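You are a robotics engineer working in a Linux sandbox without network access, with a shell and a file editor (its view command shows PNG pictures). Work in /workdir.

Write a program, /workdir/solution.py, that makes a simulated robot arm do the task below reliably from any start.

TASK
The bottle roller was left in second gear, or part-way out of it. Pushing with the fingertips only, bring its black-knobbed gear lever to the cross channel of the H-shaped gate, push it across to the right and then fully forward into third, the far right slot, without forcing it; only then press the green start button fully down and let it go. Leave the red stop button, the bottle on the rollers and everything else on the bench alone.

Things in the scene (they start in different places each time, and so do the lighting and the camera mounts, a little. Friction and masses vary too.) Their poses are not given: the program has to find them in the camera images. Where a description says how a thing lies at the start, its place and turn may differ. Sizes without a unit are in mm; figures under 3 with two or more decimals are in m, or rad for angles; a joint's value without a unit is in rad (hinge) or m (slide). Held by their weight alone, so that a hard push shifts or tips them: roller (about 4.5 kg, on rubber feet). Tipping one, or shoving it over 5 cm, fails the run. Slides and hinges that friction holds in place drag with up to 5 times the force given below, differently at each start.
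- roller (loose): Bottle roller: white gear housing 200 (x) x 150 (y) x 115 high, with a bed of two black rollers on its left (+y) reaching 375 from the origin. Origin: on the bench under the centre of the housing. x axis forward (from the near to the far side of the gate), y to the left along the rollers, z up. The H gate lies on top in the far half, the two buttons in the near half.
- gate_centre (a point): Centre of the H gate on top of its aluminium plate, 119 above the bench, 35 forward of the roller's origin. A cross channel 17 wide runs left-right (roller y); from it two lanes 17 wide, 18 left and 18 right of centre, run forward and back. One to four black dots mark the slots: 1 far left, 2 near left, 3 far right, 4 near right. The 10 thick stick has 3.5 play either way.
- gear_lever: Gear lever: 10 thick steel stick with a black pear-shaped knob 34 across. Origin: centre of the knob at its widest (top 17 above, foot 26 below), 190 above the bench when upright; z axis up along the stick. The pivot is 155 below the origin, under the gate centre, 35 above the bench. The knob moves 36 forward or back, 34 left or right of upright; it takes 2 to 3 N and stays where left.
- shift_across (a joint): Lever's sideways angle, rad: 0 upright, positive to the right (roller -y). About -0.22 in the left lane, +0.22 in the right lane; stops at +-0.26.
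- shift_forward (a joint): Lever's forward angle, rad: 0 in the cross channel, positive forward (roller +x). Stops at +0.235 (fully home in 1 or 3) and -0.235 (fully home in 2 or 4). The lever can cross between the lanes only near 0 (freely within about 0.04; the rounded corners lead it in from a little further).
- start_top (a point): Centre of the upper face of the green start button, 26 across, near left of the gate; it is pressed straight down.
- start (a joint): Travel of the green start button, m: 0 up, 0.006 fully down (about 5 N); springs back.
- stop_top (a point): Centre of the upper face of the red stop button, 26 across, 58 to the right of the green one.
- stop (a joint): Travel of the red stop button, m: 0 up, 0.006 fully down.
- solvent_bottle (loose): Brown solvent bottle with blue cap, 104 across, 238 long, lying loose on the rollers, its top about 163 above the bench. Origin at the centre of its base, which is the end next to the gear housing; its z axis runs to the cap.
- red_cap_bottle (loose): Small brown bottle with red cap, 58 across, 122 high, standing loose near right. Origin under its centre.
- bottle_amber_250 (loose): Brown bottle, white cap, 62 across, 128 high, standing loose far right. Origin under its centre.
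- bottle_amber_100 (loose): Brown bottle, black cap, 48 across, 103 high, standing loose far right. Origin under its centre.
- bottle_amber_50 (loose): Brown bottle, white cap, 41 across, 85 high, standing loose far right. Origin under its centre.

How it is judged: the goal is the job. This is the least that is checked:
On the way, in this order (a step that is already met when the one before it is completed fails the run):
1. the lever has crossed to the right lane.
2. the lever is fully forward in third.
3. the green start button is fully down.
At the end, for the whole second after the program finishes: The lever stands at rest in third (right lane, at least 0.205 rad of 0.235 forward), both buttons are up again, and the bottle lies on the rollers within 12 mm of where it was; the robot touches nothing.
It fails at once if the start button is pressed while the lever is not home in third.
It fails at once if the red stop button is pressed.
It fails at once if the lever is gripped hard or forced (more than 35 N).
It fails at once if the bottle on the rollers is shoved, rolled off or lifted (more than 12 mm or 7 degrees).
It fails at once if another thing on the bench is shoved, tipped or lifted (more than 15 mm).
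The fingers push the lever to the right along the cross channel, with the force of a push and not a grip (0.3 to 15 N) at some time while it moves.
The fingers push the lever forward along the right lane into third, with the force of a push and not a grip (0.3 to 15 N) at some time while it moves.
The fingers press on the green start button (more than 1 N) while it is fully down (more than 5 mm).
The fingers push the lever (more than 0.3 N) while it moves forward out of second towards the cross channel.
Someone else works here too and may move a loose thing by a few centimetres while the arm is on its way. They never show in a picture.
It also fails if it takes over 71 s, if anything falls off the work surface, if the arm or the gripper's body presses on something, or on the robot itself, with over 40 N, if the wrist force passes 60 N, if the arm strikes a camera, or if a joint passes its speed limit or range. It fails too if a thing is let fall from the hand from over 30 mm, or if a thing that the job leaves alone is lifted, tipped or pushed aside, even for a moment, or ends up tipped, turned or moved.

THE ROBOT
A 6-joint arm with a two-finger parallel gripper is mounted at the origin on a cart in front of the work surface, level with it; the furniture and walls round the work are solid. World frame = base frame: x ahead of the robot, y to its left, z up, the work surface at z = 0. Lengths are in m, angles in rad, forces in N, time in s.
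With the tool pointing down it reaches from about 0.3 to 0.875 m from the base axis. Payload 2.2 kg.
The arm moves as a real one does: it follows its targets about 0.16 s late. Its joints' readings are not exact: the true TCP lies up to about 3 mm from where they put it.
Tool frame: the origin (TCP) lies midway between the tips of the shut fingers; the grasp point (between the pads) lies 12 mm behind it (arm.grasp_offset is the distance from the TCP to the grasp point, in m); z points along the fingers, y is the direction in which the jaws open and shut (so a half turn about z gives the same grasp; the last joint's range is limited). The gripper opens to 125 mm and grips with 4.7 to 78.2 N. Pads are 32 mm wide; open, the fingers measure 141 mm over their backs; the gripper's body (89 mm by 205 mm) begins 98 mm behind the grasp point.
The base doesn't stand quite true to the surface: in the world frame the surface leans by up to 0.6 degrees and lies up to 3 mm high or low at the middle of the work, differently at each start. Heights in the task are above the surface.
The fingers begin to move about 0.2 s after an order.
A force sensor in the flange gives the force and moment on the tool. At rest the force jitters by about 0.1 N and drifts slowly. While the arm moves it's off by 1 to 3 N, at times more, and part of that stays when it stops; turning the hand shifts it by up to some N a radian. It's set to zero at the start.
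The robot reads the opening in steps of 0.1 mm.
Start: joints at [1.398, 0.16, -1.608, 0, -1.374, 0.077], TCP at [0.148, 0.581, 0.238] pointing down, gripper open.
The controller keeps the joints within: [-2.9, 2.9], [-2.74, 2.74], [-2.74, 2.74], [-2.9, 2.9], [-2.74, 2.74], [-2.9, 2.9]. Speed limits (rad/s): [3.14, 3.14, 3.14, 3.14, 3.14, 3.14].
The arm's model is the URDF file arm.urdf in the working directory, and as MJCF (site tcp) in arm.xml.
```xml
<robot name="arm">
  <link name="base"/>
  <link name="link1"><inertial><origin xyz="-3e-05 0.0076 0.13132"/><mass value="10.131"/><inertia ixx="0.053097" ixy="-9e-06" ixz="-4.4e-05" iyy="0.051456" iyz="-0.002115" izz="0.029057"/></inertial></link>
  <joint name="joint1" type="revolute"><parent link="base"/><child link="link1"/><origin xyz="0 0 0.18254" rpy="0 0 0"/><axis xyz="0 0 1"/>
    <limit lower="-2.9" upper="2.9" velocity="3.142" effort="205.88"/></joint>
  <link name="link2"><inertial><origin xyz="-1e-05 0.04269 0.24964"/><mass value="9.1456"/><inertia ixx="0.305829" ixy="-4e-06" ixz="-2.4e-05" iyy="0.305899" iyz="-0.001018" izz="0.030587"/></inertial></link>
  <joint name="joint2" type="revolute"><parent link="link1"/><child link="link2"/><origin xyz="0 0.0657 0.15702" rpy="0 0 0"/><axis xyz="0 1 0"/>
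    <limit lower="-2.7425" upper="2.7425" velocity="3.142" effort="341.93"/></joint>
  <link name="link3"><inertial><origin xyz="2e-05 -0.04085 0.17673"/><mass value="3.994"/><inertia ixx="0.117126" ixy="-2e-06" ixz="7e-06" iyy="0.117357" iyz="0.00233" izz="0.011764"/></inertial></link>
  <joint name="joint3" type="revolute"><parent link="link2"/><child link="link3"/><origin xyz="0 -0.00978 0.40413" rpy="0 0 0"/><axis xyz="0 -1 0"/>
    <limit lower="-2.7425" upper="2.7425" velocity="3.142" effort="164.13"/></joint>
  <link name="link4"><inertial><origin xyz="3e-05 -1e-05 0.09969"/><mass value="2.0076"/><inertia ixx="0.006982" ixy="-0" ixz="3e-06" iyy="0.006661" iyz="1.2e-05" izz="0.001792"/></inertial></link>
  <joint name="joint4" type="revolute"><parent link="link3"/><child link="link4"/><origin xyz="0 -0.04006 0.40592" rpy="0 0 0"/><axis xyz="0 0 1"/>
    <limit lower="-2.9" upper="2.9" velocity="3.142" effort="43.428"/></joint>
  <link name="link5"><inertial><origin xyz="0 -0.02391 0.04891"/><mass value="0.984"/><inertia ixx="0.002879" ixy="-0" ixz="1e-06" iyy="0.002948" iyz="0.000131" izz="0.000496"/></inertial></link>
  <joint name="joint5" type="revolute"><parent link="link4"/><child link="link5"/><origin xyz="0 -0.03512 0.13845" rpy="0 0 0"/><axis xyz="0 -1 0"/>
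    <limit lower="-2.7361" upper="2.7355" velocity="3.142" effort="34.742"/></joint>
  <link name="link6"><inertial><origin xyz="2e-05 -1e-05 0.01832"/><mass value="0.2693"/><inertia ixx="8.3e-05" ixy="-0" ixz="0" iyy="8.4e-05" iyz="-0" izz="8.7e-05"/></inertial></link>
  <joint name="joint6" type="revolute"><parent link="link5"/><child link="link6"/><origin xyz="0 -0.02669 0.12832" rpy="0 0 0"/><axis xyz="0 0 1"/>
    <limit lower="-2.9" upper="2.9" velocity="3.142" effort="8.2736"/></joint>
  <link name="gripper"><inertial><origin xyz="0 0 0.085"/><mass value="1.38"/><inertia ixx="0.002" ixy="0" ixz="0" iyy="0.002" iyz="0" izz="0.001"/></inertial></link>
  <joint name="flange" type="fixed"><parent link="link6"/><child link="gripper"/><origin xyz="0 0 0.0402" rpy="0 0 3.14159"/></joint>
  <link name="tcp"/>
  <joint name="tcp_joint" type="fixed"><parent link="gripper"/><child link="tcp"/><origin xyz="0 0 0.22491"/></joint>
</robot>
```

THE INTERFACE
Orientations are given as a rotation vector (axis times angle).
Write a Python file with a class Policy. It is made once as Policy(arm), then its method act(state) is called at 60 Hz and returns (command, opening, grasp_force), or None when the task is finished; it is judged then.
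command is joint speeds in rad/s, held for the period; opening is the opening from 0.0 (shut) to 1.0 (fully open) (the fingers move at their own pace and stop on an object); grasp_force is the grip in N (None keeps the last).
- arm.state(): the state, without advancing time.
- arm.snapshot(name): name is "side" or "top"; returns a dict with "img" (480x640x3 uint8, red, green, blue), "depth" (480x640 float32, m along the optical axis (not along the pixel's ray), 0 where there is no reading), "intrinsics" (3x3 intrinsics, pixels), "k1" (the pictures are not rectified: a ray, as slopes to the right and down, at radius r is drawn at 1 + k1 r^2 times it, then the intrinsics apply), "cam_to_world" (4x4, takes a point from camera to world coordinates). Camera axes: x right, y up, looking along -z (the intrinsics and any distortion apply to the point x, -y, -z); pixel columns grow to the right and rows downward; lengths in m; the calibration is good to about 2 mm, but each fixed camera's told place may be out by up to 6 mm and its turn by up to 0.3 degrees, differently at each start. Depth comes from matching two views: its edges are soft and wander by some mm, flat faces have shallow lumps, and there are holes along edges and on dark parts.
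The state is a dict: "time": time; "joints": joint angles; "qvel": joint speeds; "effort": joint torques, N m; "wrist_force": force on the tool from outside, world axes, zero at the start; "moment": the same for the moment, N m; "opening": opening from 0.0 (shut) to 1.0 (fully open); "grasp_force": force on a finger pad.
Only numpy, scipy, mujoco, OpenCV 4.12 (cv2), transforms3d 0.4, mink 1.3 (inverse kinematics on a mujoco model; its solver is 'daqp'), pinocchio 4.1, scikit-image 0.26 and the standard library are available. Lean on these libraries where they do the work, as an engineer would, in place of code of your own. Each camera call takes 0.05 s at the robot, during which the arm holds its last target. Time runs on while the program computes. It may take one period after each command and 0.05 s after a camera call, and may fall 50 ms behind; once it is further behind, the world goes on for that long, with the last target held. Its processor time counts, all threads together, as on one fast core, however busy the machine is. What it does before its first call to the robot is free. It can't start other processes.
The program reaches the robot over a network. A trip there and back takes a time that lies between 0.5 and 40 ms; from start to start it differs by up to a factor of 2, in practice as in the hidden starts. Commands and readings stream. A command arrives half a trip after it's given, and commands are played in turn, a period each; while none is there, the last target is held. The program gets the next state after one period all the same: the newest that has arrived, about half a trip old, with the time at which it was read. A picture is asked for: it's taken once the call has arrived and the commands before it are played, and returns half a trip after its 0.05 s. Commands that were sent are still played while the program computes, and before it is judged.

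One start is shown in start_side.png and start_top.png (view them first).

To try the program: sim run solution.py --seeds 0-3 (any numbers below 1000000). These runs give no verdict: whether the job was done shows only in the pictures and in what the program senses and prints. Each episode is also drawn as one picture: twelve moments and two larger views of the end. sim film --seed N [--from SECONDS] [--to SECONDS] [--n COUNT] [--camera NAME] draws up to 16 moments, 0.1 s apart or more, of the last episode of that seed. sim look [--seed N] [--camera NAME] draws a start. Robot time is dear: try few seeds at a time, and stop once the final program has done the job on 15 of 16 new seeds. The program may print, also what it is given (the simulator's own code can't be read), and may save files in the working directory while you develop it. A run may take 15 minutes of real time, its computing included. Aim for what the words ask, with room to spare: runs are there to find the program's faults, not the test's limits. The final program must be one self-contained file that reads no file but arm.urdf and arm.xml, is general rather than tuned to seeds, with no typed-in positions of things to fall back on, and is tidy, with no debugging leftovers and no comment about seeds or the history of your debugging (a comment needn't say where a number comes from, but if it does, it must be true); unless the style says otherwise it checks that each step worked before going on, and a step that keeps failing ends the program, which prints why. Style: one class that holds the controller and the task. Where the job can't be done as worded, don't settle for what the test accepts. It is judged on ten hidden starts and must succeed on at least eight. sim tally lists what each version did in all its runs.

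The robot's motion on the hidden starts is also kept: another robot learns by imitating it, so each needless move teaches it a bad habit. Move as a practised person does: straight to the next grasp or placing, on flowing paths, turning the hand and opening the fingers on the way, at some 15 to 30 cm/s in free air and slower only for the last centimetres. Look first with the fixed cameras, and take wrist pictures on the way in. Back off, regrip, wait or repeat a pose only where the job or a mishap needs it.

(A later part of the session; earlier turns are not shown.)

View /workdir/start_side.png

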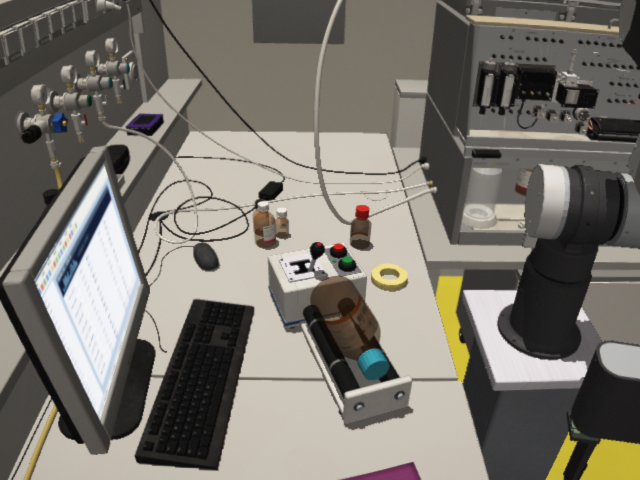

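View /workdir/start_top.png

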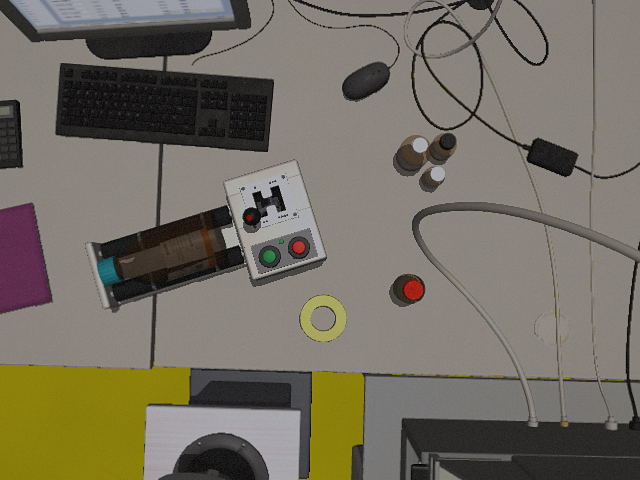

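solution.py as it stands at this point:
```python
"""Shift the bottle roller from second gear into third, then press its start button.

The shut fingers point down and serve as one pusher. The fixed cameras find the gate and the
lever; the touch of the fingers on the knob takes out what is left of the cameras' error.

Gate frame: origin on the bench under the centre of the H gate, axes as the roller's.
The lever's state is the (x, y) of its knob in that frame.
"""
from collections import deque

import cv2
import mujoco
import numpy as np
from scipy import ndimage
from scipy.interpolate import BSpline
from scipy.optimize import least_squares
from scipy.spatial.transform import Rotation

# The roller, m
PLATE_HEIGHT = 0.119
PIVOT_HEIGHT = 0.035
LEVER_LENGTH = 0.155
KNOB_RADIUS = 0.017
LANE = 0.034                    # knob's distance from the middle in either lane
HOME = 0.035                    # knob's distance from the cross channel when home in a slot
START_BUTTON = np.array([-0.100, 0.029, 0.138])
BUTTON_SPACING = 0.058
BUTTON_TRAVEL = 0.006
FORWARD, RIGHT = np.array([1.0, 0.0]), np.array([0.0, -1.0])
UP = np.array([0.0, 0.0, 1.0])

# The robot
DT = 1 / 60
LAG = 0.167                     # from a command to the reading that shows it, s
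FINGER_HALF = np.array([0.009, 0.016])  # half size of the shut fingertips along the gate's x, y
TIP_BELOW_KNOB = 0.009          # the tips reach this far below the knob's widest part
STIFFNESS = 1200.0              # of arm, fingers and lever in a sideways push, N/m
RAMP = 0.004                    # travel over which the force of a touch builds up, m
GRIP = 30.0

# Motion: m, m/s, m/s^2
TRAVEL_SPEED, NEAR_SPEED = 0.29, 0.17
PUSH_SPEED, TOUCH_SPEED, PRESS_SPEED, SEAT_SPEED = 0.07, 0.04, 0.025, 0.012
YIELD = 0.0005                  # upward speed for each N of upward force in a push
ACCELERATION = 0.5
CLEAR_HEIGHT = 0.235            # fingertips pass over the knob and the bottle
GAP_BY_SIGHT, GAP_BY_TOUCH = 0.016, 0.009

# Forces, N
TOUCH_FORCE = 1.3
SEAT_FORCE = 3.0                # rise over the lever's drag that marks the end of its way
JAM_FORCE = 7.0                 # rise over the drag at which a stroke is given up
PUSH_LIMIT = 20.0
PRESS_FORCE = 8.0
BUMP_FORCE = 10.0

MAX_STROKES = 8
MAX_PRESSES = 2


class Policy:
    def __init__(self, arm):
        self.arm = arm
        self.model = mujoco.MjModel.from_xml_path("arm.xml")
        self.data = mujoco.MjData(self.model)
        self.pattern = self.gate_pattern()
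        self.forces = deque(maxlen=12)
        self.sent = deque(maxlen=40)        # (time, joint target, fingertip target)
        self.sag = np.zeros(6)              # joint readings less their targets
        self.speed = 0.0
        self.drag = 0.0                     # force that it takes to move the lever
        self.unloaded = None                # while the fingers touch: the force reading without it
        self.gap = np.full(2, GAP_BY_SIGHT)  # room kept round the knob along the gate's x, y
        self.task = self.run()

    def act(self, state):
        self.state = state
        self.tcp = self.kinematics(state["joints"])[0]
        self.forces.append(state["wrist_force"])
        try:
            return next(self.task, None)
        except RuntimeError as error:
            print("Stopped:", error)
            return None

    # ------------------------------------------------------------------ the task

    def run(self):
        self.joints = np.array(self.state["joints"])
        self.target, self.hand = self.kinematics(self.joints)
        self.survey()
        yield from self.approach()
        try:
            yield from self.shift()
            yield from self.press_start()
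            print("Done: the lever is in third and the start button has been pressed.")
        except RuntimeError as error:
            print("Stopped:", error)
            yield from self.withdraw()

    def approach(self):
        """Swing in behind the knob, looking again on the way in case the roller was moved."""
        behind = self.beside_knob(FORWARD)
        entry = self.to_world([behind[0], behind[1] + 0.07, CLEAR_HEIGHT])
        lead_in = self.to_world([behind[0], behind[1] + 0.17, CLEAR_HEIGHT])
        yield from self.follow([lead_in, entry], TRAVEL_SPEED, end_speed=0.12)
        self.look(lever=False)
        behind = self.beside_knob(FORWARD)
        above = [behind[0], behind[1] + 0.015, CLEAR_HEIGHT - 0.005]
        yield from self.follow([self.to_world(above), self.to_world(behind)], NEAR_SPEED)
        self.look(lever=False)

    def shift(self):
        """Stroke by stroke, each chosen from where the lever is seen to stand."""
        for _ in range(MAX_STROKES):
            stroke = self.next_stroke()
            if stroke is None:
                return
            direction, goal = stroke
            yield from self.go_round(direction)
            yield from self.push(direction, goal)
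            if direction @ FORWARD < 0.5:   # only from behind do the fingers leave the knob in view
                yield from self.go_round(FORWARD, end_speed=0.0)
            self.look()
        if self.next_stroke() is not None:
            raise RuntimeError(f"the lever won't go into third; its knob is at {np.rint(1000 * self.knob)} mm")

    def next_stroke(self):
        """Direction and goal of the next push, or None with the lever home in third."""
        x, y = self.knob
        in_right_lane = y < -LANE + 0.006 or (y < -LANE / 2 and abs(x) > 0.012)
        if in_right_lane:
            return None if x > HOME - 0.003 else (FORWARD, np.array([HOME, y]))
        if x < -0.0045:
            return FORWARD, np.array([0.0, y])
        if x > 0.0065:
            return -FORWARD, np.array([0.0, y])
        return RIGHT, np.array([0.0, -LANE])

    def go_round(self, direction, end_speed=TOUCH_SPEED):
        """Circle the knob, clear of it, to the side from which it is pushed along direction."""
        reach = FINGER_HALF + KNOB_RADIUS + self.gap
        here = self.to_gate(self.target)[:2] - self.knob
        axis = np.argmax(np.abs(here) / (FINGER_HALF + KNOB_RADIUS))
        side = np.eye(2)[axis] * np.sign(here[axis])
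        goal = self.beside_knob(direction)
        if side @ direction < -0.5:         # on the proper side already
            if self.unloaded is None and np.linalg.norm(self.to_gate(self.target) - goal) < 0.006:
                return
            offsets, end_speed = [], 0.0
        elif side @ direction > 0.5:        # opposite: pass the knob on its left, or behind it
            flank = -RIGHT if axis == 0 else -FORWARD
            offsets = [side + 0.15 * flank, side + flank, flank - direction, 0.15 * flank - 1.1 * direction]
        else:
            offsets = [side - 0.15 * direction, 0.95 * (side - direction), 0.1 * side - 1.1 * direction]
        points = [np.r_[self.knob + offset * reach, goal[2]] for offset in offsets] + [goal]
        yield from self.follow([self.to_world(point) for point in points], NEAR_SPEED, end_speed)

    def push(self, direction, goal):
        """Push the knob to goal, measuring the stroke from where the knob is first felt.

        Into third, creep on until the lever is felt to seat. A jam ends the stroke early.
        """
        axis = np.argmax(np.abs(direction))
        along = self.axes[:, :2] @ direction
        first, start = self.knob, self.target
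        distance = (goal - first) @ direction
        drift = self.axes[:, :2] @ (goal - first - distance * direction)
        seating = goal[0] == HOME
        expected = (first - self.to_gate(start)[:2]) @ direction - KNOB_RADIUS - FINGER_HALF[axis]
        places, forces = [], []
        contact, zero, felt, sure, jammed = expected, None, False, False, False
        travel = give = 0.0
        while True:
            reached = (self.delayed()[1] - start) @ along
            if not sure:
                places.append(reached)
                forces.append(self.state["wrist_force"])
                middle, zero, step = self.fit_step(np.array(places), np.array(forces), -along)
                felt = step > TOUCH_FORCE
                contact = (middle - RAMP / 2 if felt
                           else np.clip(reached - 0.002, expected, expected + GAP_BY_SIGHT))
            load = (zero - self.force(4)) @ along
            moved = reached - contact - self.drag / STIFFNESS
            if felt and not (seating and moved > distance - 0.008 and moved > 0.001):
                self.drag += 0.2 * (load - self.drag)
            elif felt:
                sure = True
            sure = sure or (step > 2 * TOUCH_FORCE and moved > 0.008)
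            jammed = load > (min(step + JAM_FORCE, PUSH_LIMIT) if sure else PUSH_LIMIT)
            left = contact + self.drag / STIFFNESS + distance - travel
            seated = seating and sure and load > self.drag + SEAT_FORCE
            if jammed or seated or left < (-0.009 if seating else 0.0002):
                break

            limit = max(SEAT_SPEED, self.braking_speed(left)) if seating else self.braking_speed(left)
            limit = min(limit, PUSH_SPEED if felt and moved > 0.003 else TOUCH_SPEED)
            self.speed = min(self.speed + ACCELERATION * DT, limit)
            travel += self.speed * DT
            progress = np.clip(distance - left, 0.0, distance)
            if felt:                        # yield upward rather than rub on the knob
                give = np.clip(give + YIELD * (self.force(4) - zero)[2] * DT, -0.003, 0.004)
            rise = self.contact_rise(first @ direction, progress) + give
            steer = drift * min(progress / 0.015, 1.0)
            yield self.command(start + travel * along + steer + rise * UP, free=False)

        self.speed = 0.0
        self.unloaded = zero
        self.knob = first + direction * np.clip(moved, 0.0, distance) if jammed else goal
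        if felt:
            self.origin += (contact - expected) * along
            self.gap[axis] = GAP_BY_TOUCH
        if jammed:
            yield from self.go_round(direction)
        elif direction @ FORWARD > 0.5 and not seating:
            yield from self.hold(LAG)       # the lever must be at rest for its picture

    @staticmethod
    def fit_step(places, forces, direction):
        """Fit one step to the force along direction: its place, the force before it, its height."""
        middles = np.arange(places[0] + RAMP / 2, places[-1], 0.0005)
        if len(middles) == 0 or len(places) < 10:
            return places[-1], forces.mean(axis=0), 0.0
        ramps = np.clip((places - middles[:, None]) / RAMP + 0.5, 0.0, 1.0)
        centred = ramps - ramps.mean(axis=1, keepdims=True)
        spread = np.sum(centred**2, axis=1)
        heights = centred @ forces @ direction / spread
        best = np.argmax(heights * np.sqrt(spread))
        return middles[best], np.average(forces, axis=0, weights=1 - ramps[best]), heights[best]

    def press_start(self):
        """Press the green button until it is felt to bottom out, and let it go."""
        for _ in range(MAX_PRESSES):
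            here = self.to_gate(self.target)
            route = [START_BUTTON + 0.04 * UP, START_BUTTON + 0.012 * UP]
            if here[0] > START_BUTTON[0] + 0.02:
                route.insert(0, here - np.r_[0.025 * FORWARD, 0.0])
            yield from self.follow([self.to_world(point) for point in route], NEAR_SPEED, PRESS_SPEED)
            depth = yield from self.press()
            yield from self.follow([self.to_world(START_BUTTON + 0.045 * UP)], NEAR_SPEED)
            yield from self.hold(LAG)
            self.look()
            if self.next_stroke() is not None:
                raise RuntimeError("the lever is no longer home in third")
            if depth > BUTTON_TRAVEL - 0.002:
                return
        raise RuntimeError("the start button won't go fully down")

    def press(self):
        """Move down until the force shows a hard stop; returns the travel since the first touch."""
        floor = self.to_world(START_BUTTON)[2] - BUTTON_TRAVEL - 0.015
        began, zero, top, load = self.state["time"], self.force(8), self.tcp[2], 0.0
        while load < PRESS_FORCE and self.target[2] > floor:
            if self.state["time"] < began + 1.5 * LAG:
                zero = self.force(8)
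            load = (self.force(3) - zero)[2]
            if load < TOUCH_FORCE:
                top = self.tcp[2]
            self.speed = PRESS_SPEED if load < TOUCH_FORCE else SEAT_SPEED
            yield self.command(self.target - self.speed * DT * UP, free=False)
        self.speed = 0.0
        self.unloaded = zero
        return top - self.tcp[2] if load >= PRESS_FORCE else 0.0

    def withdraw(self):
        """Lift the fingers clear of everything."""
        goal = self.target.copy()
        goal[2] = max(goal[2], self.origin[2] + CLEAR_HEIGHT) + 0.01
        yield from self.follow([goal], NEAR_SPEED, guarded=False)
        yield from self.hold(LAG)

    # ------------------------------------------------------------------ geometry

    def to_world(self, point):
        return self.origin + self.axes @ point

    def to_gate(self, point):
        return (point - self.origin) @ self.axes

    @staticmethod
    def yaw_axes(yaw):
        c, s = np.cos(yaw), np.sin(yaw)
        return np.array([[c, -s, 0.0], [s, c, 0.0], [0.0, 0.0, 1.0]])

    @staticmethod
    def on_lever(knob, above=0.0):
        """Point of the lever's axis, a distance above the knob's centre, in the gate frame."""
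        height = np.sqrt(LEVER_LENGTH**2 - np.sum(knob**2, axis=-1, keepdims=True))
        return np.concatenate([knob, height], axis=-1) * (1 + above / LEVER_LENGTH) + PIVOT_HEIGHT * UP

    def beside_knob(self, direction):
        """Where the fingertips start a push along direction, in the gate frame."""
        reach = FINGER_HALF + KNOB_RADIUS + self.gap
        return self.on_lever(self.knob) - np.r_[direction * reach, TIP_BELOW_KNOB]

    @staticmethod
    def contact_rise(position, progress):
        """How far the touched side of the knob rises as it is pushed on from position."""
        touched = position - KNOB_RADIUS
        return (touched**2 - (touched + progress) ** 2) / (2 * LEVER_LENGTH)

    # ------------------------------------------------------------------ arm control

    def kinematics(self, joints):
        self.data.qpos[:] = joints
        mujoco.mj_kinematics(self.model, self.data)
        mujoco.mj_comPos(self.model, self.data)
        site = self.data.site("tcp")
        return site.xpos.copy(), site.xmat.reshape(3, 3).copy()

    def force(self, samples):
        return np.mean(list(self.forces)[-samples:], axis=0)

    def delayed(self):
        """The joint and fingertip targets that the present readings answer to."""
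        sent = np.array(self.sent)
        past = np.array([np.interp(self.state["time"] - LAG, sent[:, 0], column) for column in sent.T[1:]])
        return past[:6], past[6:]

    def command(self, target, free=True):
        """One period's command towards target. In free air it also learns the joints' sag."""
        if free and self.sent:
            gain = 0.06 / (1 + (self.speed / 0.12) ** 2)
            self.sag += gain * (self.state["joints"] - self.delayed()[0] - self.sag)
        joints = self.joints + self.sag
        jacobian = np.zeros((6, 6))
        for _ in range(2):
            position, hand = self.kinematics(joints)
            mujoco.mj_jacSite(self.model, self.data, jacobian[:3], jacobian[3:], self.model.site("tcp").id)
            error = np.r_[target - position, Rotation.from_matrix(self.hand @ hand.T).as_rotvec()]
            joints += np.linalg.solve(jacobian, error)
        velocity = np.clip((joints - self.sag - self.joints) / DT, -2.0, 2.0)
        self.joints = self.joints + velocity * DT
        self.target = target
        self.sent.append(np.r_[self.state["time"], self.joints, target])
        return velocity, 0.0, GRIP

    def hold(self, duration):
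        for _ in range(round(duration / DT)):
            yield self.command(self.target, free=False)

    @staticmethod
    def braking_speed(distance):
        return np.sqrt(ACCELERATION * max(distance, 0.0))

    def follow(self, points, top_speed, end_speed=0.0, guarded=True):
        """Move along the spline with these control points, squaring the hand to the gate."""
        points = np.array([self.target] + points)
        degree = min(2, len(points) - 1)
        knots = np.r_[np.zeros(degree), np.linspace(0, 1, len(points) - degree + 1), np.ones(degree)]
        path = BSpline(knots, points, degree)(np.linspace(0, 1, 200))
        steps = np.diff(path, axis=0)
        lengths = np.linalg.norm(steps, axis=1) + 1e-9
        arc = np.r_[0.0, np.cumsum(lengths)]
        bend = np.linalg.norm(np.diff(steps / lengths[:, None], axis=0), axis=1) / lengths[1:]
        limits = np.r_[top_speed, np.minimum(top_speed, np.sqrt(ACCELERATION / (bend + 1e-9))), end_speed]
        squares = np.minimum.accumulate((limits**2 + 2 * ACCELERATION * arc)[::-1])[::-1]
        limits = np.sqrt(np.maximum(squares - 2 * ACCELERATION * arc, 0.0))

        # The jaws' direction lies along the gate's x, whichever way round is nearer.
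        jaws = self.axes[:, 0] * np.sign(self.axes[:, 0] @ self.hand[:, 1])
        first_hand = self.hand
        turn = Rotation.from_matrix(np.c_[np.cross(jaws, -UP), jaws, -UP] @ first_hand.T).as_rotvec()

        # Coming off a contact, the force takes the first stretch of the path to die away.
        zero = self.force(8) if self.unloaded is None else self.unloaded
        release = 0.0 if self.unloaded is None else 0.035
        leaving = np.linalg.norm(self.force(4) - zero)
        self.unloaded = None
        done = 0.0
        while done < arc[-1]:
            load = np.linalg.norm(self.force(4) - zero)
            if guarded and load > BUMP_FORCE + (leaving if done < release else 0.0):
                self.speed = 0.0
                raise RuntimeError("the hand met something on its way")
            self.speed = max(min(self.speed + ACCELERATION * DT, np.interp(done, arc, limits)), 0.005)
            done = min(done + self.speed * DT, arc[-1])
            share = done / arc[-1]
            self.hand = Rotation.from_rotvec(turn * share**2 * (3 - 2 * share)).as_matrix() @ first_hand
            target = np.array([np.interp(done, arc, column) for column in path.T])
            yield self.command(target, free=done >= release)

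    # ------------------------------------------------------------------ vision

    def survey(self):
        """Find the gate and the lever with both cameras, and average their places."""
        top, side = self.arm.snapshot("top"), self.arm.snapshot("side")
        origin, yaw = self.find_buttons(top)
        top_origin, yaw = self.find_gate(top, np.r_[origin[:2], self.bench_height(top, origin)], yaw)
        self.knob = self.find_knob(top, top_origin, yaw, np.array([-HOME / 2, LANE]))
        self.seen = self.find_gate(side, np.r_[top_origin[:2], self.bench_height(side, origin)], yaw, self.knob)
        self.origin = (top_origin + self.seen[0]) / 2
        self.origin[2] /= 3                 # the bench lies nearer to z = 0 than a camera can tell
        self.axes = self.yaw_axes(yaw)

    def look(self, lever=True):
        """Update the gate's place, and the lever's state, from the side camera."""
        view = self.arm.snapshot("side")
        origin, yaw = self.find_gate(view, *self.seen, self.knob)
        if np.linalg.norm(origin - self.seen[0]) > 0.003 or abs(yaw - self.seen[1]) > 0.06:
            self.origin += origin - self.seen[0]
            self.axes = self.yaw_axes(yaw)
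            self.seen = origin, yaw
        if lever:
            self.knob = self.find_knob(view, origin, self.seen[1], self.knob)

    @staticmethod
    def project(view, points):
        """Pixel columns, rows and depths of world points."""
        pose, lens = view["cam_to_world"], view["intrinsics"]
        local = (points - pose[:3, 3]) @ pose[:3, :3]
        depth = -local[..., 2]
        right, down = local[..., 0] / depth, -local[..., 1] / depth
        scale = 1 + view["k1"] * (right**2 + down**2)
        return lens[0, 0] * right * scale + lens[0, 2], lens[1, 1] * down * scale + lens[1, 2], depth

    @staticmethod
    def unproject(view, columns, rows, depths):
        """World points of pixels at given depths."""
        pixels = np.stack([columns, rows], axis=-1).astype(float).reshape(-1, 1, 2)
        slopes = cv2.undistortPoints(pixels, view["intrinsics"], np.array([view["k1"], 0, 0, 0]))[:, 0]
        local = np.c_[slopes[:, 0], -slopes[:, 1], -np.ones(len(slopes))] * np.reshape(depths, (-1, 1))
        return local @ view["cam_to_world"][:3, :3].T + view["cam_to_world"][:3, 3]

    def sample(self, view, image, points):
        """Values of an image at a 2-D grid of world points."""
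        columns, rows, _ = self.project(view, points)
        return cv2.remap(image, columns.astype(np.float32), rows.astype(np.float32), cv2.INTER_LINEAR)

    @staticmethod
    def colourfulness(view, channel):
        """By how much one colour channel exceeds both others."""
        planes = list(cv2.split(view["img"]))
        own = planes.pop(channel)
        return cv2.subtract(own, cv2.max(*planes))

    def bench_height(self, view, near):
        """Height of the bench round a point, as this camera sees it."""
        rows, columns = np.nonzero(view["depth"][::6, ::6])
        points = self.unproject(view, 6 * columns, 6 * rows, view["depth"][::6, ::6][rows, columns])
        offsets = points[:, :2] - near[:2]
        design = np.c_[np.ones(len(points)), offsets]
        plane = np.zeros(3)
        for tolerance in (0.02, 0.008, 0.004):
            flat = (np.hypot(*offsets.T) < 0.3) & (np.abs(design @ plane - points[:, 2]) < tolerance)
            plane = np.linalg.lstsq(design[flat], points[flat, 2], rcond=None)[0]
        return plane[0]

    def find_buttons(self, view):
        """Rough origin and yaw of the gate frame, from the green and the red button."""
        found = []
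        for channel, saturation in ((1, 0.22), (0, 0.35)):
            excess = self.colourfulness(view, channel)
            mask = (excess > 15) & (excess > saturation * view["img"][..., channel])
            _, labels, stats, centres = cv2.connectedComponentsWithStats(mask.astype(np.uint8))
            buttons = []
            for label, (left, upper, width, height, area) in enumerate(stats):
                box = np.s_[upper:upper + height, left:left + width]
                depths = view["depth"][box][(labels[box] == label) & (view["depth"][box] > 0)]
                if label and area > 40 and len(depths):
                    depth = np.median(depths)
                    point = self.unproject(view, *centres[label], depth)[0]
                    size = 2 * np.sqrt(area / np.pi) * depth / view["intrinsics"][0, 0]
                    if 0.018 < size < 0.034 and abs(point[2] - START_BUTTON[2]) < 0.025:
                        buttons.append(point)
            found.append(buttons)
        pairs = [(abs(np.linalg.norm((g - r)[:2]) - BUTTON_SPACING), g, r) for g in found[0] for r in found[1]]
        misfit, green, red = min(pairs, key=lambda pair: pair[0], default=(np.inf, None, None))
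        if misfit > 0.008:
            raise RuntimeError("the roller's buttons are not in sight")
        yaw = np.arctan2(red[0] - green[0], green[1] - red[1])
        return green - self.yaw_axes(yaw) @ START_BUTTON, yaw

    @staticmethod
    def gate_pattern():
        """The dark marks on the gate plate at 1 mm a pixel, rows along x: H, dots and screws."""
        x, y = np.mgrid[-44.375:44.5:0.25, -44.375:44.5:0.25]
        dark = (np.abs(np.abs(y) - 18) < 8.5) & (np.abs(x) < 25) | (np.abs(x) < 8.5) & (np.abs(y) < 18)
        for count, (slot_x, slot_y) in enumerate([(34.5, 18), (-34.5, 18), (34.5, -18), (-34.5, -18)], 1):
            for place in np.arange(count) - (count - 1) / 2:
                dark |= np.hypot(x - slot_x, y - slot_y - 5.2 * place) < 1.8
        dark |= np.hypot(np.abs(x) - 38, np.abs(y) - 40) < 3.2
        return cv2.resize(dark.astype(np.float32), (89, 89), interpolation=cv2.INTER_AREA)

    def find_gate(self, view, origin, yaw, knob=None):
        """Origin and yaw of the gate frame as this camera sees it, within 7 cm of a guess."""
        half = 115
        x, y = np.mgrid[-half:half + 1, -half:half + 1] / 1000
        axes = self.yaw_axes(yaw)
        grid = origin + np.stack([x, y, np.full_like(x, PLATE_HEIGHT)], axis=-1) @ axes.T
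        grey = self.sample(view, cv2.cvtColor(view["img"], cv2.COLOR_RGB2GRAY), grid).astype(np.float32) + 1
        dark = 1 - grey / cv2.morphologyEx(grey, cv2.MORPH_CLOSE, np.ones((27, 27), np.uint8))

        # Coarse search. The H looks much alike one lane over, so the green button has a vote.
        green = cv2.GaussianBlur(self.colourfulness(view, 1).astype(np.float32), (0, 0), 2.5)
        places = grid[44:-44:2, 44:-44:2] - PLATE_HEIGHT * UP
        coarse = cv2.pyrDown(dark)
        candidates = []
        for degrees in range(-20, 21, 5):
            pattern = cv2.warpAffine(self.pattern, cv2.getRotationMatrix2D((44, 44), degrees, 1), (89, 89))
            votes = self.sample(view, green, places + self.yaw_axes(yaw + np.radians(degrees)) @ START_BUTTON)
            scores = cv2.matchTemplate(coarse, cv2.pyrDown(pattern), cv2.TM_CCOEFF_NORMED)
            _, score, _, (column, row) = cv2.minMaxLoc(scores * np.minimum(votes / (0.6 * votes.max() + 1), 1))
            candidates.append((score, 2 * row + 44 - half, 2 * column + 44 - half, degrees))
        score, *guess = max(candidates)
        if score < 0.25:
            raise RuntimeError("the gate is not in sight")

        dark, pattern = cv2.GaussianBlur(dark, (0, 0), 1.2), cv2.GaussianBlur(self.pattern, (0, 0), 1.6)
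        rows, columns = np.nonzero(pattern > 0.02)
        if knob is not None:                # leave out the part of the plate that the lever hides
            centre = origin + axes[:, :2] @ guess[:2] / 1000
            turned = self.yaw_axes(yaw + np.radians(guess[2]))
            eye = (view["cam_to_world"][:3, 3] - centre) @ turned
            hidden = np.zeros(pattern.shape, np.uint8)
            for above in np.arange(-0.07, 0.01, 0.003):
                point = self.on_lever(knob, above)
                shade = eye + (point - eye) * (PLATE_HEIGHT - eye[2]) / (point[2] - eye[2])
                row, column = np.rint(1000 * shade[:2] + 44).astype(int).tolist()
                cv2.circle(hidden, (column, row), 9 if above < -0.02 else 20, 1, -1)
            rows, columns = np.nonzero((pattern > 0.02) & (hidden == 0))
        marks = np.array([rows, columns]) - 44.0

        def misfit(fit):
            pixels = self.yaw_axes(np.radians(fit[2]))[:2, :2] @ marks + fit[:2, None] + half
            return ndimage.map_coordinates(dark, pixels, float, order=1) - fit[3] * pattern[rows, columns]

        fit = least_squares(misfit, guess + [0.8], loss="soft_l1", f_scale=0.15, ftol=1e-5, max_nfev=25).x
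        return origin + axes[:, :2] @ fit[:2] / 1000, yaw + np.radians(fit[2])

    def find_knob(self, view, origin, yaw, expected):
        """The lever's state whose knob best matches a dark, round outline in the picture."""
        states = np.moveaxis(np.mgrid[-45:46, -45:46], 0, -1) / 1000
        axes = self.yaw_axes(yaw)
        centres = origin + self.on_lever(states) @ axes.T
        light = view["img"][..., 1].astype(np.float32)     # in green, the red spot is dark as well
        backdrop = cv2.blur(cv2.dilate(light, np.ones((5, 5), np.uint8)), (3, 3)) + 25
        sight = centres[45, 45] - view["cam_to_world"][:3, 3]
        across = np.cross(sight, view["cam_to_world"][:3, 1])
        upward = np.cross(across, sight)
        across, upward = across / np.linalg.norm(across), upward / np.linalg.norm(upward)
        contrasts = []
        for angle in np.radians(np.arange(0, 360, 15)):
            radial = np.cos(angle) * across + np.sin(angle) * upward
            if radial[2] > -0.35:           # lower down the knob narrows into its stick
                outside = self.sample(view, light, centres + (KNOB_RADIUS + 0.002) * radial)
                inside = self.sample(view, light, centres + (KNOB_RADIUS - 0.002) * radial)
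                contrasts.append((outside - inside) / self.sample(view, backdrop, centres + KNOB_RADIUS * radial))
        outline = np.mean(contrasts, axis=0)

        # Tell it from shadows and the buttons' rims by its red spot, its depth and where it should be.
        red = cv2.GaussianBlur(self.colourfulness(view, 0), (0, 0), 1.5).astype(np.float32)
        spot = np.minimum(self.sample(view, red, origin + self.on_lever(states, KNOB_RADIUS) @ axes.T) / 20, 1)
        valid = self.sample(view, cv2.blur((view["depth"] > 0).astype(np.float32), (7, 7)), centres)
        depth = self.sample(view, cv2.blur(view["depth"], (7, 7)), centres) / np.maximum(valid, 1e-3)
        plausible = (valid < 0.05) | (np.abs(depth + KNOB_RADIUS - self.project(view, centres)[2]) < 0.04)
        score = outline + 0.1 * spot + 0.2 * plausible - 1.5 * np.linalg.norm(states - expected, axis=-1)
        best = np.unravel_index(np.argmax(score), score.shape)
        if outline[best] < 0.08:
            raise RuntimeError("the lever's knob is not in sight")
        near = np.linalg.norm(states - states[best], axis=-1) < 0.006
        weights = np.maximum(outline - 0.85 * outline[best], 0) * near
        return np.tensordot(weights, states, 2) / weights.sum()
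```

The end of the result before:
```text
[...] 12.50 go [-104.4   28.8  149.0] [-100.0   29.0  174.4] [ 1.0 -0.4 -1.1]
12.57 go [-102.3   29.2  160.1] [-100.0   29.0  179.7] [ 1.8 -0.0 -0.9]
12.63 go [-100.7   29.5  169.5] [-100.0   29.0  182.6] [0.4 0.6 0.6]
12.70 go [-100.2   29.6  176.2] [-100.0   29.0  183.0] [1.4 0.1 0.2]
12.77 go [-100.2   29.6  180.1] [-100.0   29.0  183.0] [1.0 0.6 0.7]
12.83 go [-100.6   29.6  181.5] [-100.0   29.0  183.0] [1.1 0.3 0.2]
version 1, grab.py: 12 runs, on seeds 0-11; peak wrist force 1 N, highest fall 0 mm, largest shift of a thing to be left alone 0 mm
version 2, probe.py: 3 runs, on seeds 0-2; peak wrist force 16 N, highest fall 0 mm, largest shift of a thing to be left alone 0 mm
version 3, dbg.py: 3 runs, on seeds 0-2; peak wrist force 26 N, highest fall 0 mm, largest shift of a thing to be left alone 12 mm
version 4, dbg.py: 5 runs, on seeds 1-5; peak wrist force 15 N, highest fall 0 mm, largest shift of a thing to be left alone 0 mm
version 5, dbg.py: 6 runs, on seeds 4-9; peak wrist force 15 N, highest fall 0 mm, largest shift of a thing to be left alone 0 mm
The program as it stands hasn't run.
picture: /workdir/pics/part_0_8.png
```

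```bash
cd /workdir; python3 - <<'E'
s=open('solution.py').read()
def rep(a,b):
    global s
    assert s.count(a)==1,a
    s=s.replace(a,b)
def block(a,b,new):
    global s
    i=s.index(a);j=s.index(b,i);s=s[:i]+new+s[j:]
rep('''        yield from self.approach()
        try:
''','''        try:
            yield from self.approach()
''')
block('''        self.look(lever=False)
        behind''','    def shift','''        for _ in range(MAX_TRIES):
            self.look(lever=False)
            behind = self.beside_knob(FORWARD)
            above = [behind[0], behind[1] + 0.015, CLEAR_HEIGHT - 0.005]
            try:
                yield from self.follow([self.to_world(above), self.to_world(behind)], NEAR_SPEED)
            except RuntimeError:
                yield from self.withdraw()
                continue
            self.look(lever=False)
            return
        raise RuntimeError("something keeps the fingers from getting behind the knob")

''')
s=s.replace('MAX_PRESSES','MAX_TRIES')
block('        places, forces = [], []','        self.speed = 0.0\n        self.unloaded = zero\n        self.knob','''        doubt = self.gap[axis] - 0.003      # the touch comes within this of where it is expected
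        places, forces = [], []
        sure, travel, give, offset = False, 0.0, 0.0, np.zeros(3)
        while True:
            reached = (self.delayed()[1] - start) @ along
            if not sure:
                places.append(reached)
                forces.append(self.state["wrist_force"])
                contact, zero, step = self.fit_step(np.array(places), np.array(forces), -along, expected, doubt)
                felt = step > TOUCH_FORCE
                overdue = reached > expected + doubt + 2 * RAMP
                if not felt:
                    contact = expected if overdue else np.clip(reached - RAMP / 2, expected, expected + doubt)
            load = (zero - self.force(4)) @ along
            moved = reached - contact - self.drag / STIFFNESS
            nearly_home = seating and moved > max(distance - 0.008, 0.001)
            sure = sure or overdue or nearly_home or (step > 2 * TOUCH_FORCE and moved > 2 * RAMP)
            if (felt or sure) and not nearly_home:
                self.drag += 0.2 * (load - self.drag)

            left = contact + self.drag / STIFFNESS + distance - travel
            jammed = load > (min(step + JAM_FORCE, PUSH_LIMIT) if sure else PUSH_LIMIT)
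            seated = nearly_home and load > self.drag + SEAT_FORCE
            if jammed or seated or left < (-0.012 if seating else 0.0002):
                break

            limit = max(SEAT_SPEED, self.braking_speed(left)) if seating else self.braking_speed(left)
            limit = min(limit, PUSH_SPEED if sure else TOUCH_SPEED)
            self.speed = min(self.speed + ACCELERATION * DT, limit)
            travel += self.speed * DT
            if felt:                        # yield upward rather than rub on the knob
                give = np.clip(give + YIELD * (self.force(4) - zero)[2] * DT, -0.003, 0.004)
            progress = np.clip(distance - left, 0.0, distance)
            rise = self.contact_rise(first @ direction, progress) + give
            offset += 0.25 * (drift * min(progress / 0.015, 1.0) + rise * UP - offset)
            yield self.command(start + travel * along + offset, free=False)

''')
rep('''        if jammed:
            yield from self.go_round(direction)
''','''        if jammed:
            yield from self.recoil()
''')
block('    def fit_step','        centred =','''    def fit_step(places, forces, direction, expected, doubt):
        """Fit a step near the expected place to the force along direction.

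        Returns where the step begins, the force before it, and its height.
        """
        onsets = np.arange(max(places[0], expected - doubt), min(places[-1] - RAMP / 2, expected + doubt), 0.0005)
        if len(onsets) == 0 or len(places) < 10:
            return expected, forces.mean(axis=0), 0.0
        ramps = np.clip((places - onsets[:, None]) / RAMP, 0.0, 1.0)
''')
rep("return middles[best],","return onsets[best],")
rep('''                self.speed = 0.0
                raise RuntimeError("the hand met''','''                yield from self.recoil()
                raise RuntimeError("the hand met''')
rep('''    @staticmethod
    def braking_speed''','''    def recoil(self):
        """Take back the last commands quickly, before the lagging arm has carried them all out."""
        self.speed = 0.0
        for past in list(self.sent)[:-25:-3]:
            yield self.command(past[7:], free=False)
        yield from self.hold(LAG)

    @staticmethod
    def braking_speed''')
open('solution.py','w').write(s)
E
cat > inj.txt <<'E'

_Q=Policy
class Policy(_Q):
    n=0
    def survey(s):
        super().survey()
        s.mode=int(round(s.knob[0]*-1000))
        s.mode={35:'moved',34:'over',32:'jam'}.get(s.mode,'late');print('inject',s.mode)
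        if s.mode=='moved':
            d=np.array([.03,-.025,0]);s.origin+=d;s.seen=(s.seen[0]+d,s.seen[1]+.12);s.axes=s.yaw_axes(s.seen[1])
    def look(s,lever=True):
        s.n+=1
        if s.mode=='late' and s.n==1:
            d=s.axes[:,0]*.035;s.origin+=d;s.seen=(s.seen[0]+d,s.seen[1]);return
        super().look(lever)
    def next_stroke(s):
        r=super().next_stroke()
        if s.mode=='over' and s.n==2: return r[0],r[1]+[.013,0]
        if s.mode=='jam' and s.n==2: return r[0],r[1]-[.016,0]
        if s.mode=='jam' and s.n==3: return RIGHT,np.array([s.knob[0],-LANE])
        return r
E
cat solution.py wrap.txt inj.txt > inj.py; sim run inj.py --seeds 2-4;  sim run inj.py --seeds 8-8; sim tally | tail -3
```

```text
seed 2: ran (15.26 s)
  peaks (forces smoothed over 0.04 s; joint_speed as a share of its limit): {'wrist_N': 14.27, 'joint_speed': 0.26}
  printed:
    inject moved
    3.09 look d [-29.9  25.4   0. ] yaw -5.0 knob [-35.1  33.6] [-35.1  33.6]
    3.81 look d [0. 0. 0.] yaw -5.0 knob [-35.1  33.6] [-35.1  33.6]
    5.28 push [1. 0.] corr [-3. -0.  0.] Fmid [-9.3  1.9 10.8] Fend [-6.5  3.6  2.5] drag 7.7
    5.28 look d [0. 0. 0.] yaw -5.0 knob [ 0.  33.6] [-2.9 31.3]
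    7.90 push [ 0. -1.] corr [0. 1. 0.] Fmid [-3.5  6.1  4.8] Fend [-3.5  3.2 -0.7] drag 3.7
    8.82 look d [0. 0. 0.] yaw -5.0 knob [  0. -34.] [ -0.4 -32.8]
    10.83 push [1. 0.] corr [ 1. -0.  0.] Fmid [-7.2 -0.6  2.9] Fend [-11.2  -1.8   2.5] drag 7.9
    10.83 look d [0. 0. 0.] yaw -5.0 knob [ 35.  -32.8] [ 35.1 -34.1]
    13.12 press depth 6.1 [-101.6   29.1  131.8]
    13.91 look d [0. 0. 0.] yaw -5.0 knob [ 35.1 -34.1] [ 36.8 -34.2]
    Done: the lever is in third and the start button has been pressed.
    log 465159972678 origin [ 584.8 -135.3   -1.2]
seed 3: ran (19.03 s)
  peaks (forces smoothed over 0.04 s; joint_speed as a share of its limit): {'wrist_N': 14.16, 'joint_speed': 0.25}
  printed:
    inject over
    2.76 look d [0. 0. 0.] yaw -0.3 knob [-34.1  31.8] [-34.1  31.8]
    3.58 look d [0. 0. 0.] yaw -0.3 knob [-34.1  31.8] [-34.1  31.8]
    5.38 push [1. 0.] corr [4. 0. 0.] Fmid [-9.1  3.2  9.4] Fend [-5.6  2.5  0.8] drag 6.3
    5.38 look d [0. 0. 0.] yaw -0.3 knob [13.  31.8] [11.4 32.3]
    7.64 push [-1. -0.] corr [-4.5 -0.   0. ] Fmid [1.3 0.1 0.6] Fend [ 6.7  1.8 -1.9] drag 5.8
    9.11 look d [0. 0. 0.] yaw -0.3 knob [ 0.  32.3] [ 2.2 34.1]
    11.50 push [ 0. -1.] corr [0.  6.5 0. ] Fmid [1.4 2.2 0. ] Fend [-0.1  1.6 -1.1] drag 2.2
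    12.40 look d [0. 0. 0.] yaw -0.3 knob [  0. -34.] [  2.3 -36.2]
    14.42 push [1. 0.] corr [4.5 0.  0. ] Fmid [-6.7 -1.9  1.4] Fend [-10.3  -1.    1.9] drag 6.7
    14.42 look d [0. 0. 0.] yaw -0.3 knob [ 35.  -36.2] [ 34.9 -35.9]
    16.87 press depth 6.0 [-101.7   28.9  127.4]
    17.68 look d [0. 0. 0.] yaw -0.3 knob [ 34.9 -35.9] [ 36.2 -32.6]
    Done: the lever is in third and the start button has been pressed.
    log 466252490340 origin [581. -63.   1.]
seed 4: ran (18.48 s)
  peaks (forces smoothed over 0.04 s; joint_speed as a share of its limit): {'wrist_N': 27.48, 'joint_speed': 0.31}
  printed:
    inject jam
    2.62 look d [0. 0. 0.] yaw 14.5 knob [-32.4  31.4] [-32.4  31.4]
    3.42 look d [0. 0. 0.] yaw 14.5 knob [-32.4  31.4] [-32.4  31.4]
    4.79 push [1. 0.] corr [4. 0. 0.] Fmid [-6.6 -0.4  1.3] Fend [-8.1  2.5  7.7] drag 8.2
    4.79 look d [0. 0. 0.] yaw 14.5 knob [-16.   31.4] [-15.7  29.8]
    7.02 push [ 0. -1.] corr [-0. -5.  0.] Fmid [-0.7 13.   3.2] Fend [2.4 9.7 1.5] drag 17.4
    7.92 look d [0. 0. 0.] yaw 14.5 knob [-15.7  29.8] [-15.6  20.3]
    9.23 push [1. 0.] corr [3. 0. 0.] Fmid [-8.7 -1.2  5.7] Fend [-6.7 -0.6  2.9] drag 6.4
    9.23 look d [0. 0. 0.] yaw 14.5 knob [ 0.  20.3] [ 0.4 21.2]
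    11.36 push [ 0. -1.] corr [-0.  6.  0.] Fmid [-0.5  6.2  0.4] Fend [-0.5  5.4 -2.2] drag 4.8
    12.26 look d [0. 0. 0.] yaw 14.5 knob [  0. -34.] [  1.1 -33.5]
    14.21 push [1. 0.] corr [-2. -0.  0.] Fmid [-5.6 -1.4  1.4] Fend [-9.9 -2.   1.2] drag 6.0
    14.21 look d [0. 0. 0.] yaw 14.5 knob [ 35.  -33.5] [ 37.4 -33.3]
    16.36 press depth 5.1 [-101.4   28.7  134.3]
    17.12 look d [0. 0. 0.] yaw 14.5 knob [ 37.4 -33.3] [ 37.1 -30.2]
    Done: the lever is in third and the start button has been pressed.
    log 466861547605 origin [573.2 -23.1  -0.8]
seed 2 drawn, picture: /workdir/pics/film_32_2.png
seed 3 drawn, picture: /workdir/pics/film_32_3.png
seed 4 drawn, picture: /workdir/pics/film_32_4.png
3 run
seed 8: ran (15.98 s)
  peaks (forces smoothed over 0.04 s; joint_speed as a share of its limit): {'wrist_N': 52.94, 'joint_speed': 0.23}
  printed:
    inject late
    4.16 look d [-34.7   4.6   0. ] yaw -5.9 knob [-29.4  35.2] [-29.4  35.2]
    4.99 look d [0. 0. 0.] yaw -5.9 knob [-29.4  35.2] [-29.4  35.2]
    6.46 push [1. 0.] corr [ 4. -0.  0.] Fmid [-3.4  1.4  2.7] Fend [-1.8  2.  -0. ] drag 2.8
    6.46 look d [0. 0. 0.] yaw -5.9 knob [ 0.  35.2] [ 1.2 34.9]
    8.93 push [ 0. -1.] corr [0.  5.5 0. ] Fmid [2.3 4.  3.1] Fend [ 2.5  3.7 -1.8] drag 3.5
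    9.83 look d [0. 0. 0.] yaw -5.9 knob [  0. -34.] [  0.9 -36.8]
    11.50 push [1. 0.] corr [-1. -0.  0.] Fmid [-3.2  0.4 -1.4] Fend [-5.8  0.9 -1.2] drag 2.3
    11.50 look d [0. 0. 0.] yaw -5.9 knob [ 35.  -36.8] [ 36.8 -36.2]
    13.83 press depth 6.1 [-102.2   29.1  129. ]
    14.63 look d [0. 0. 0.] yaw -5.9 knob [ 36.8 -36.2] [ 36.7 -36.1]
    Done: the lever is in third and the start button has been pressed.
    log 492949308635 origin [538.1 -39.3   1.4]
seed 8 drawn, picture: /workdir/pics/film_33_8.png
1 run
version 5, dbg.py: 6 runs, on seeds 4-9; peak wrist force 15 N, highest fall 0 mm, largest shift of a thing to be left alone 0 mm
version 6, inj.py: 4 runs, on seeds 2-4,8; peak wrist force 53 N, highest fall 0 mm, largest shift of a thing to be left alone 0 mm
The program as it stands hasn't run.
```

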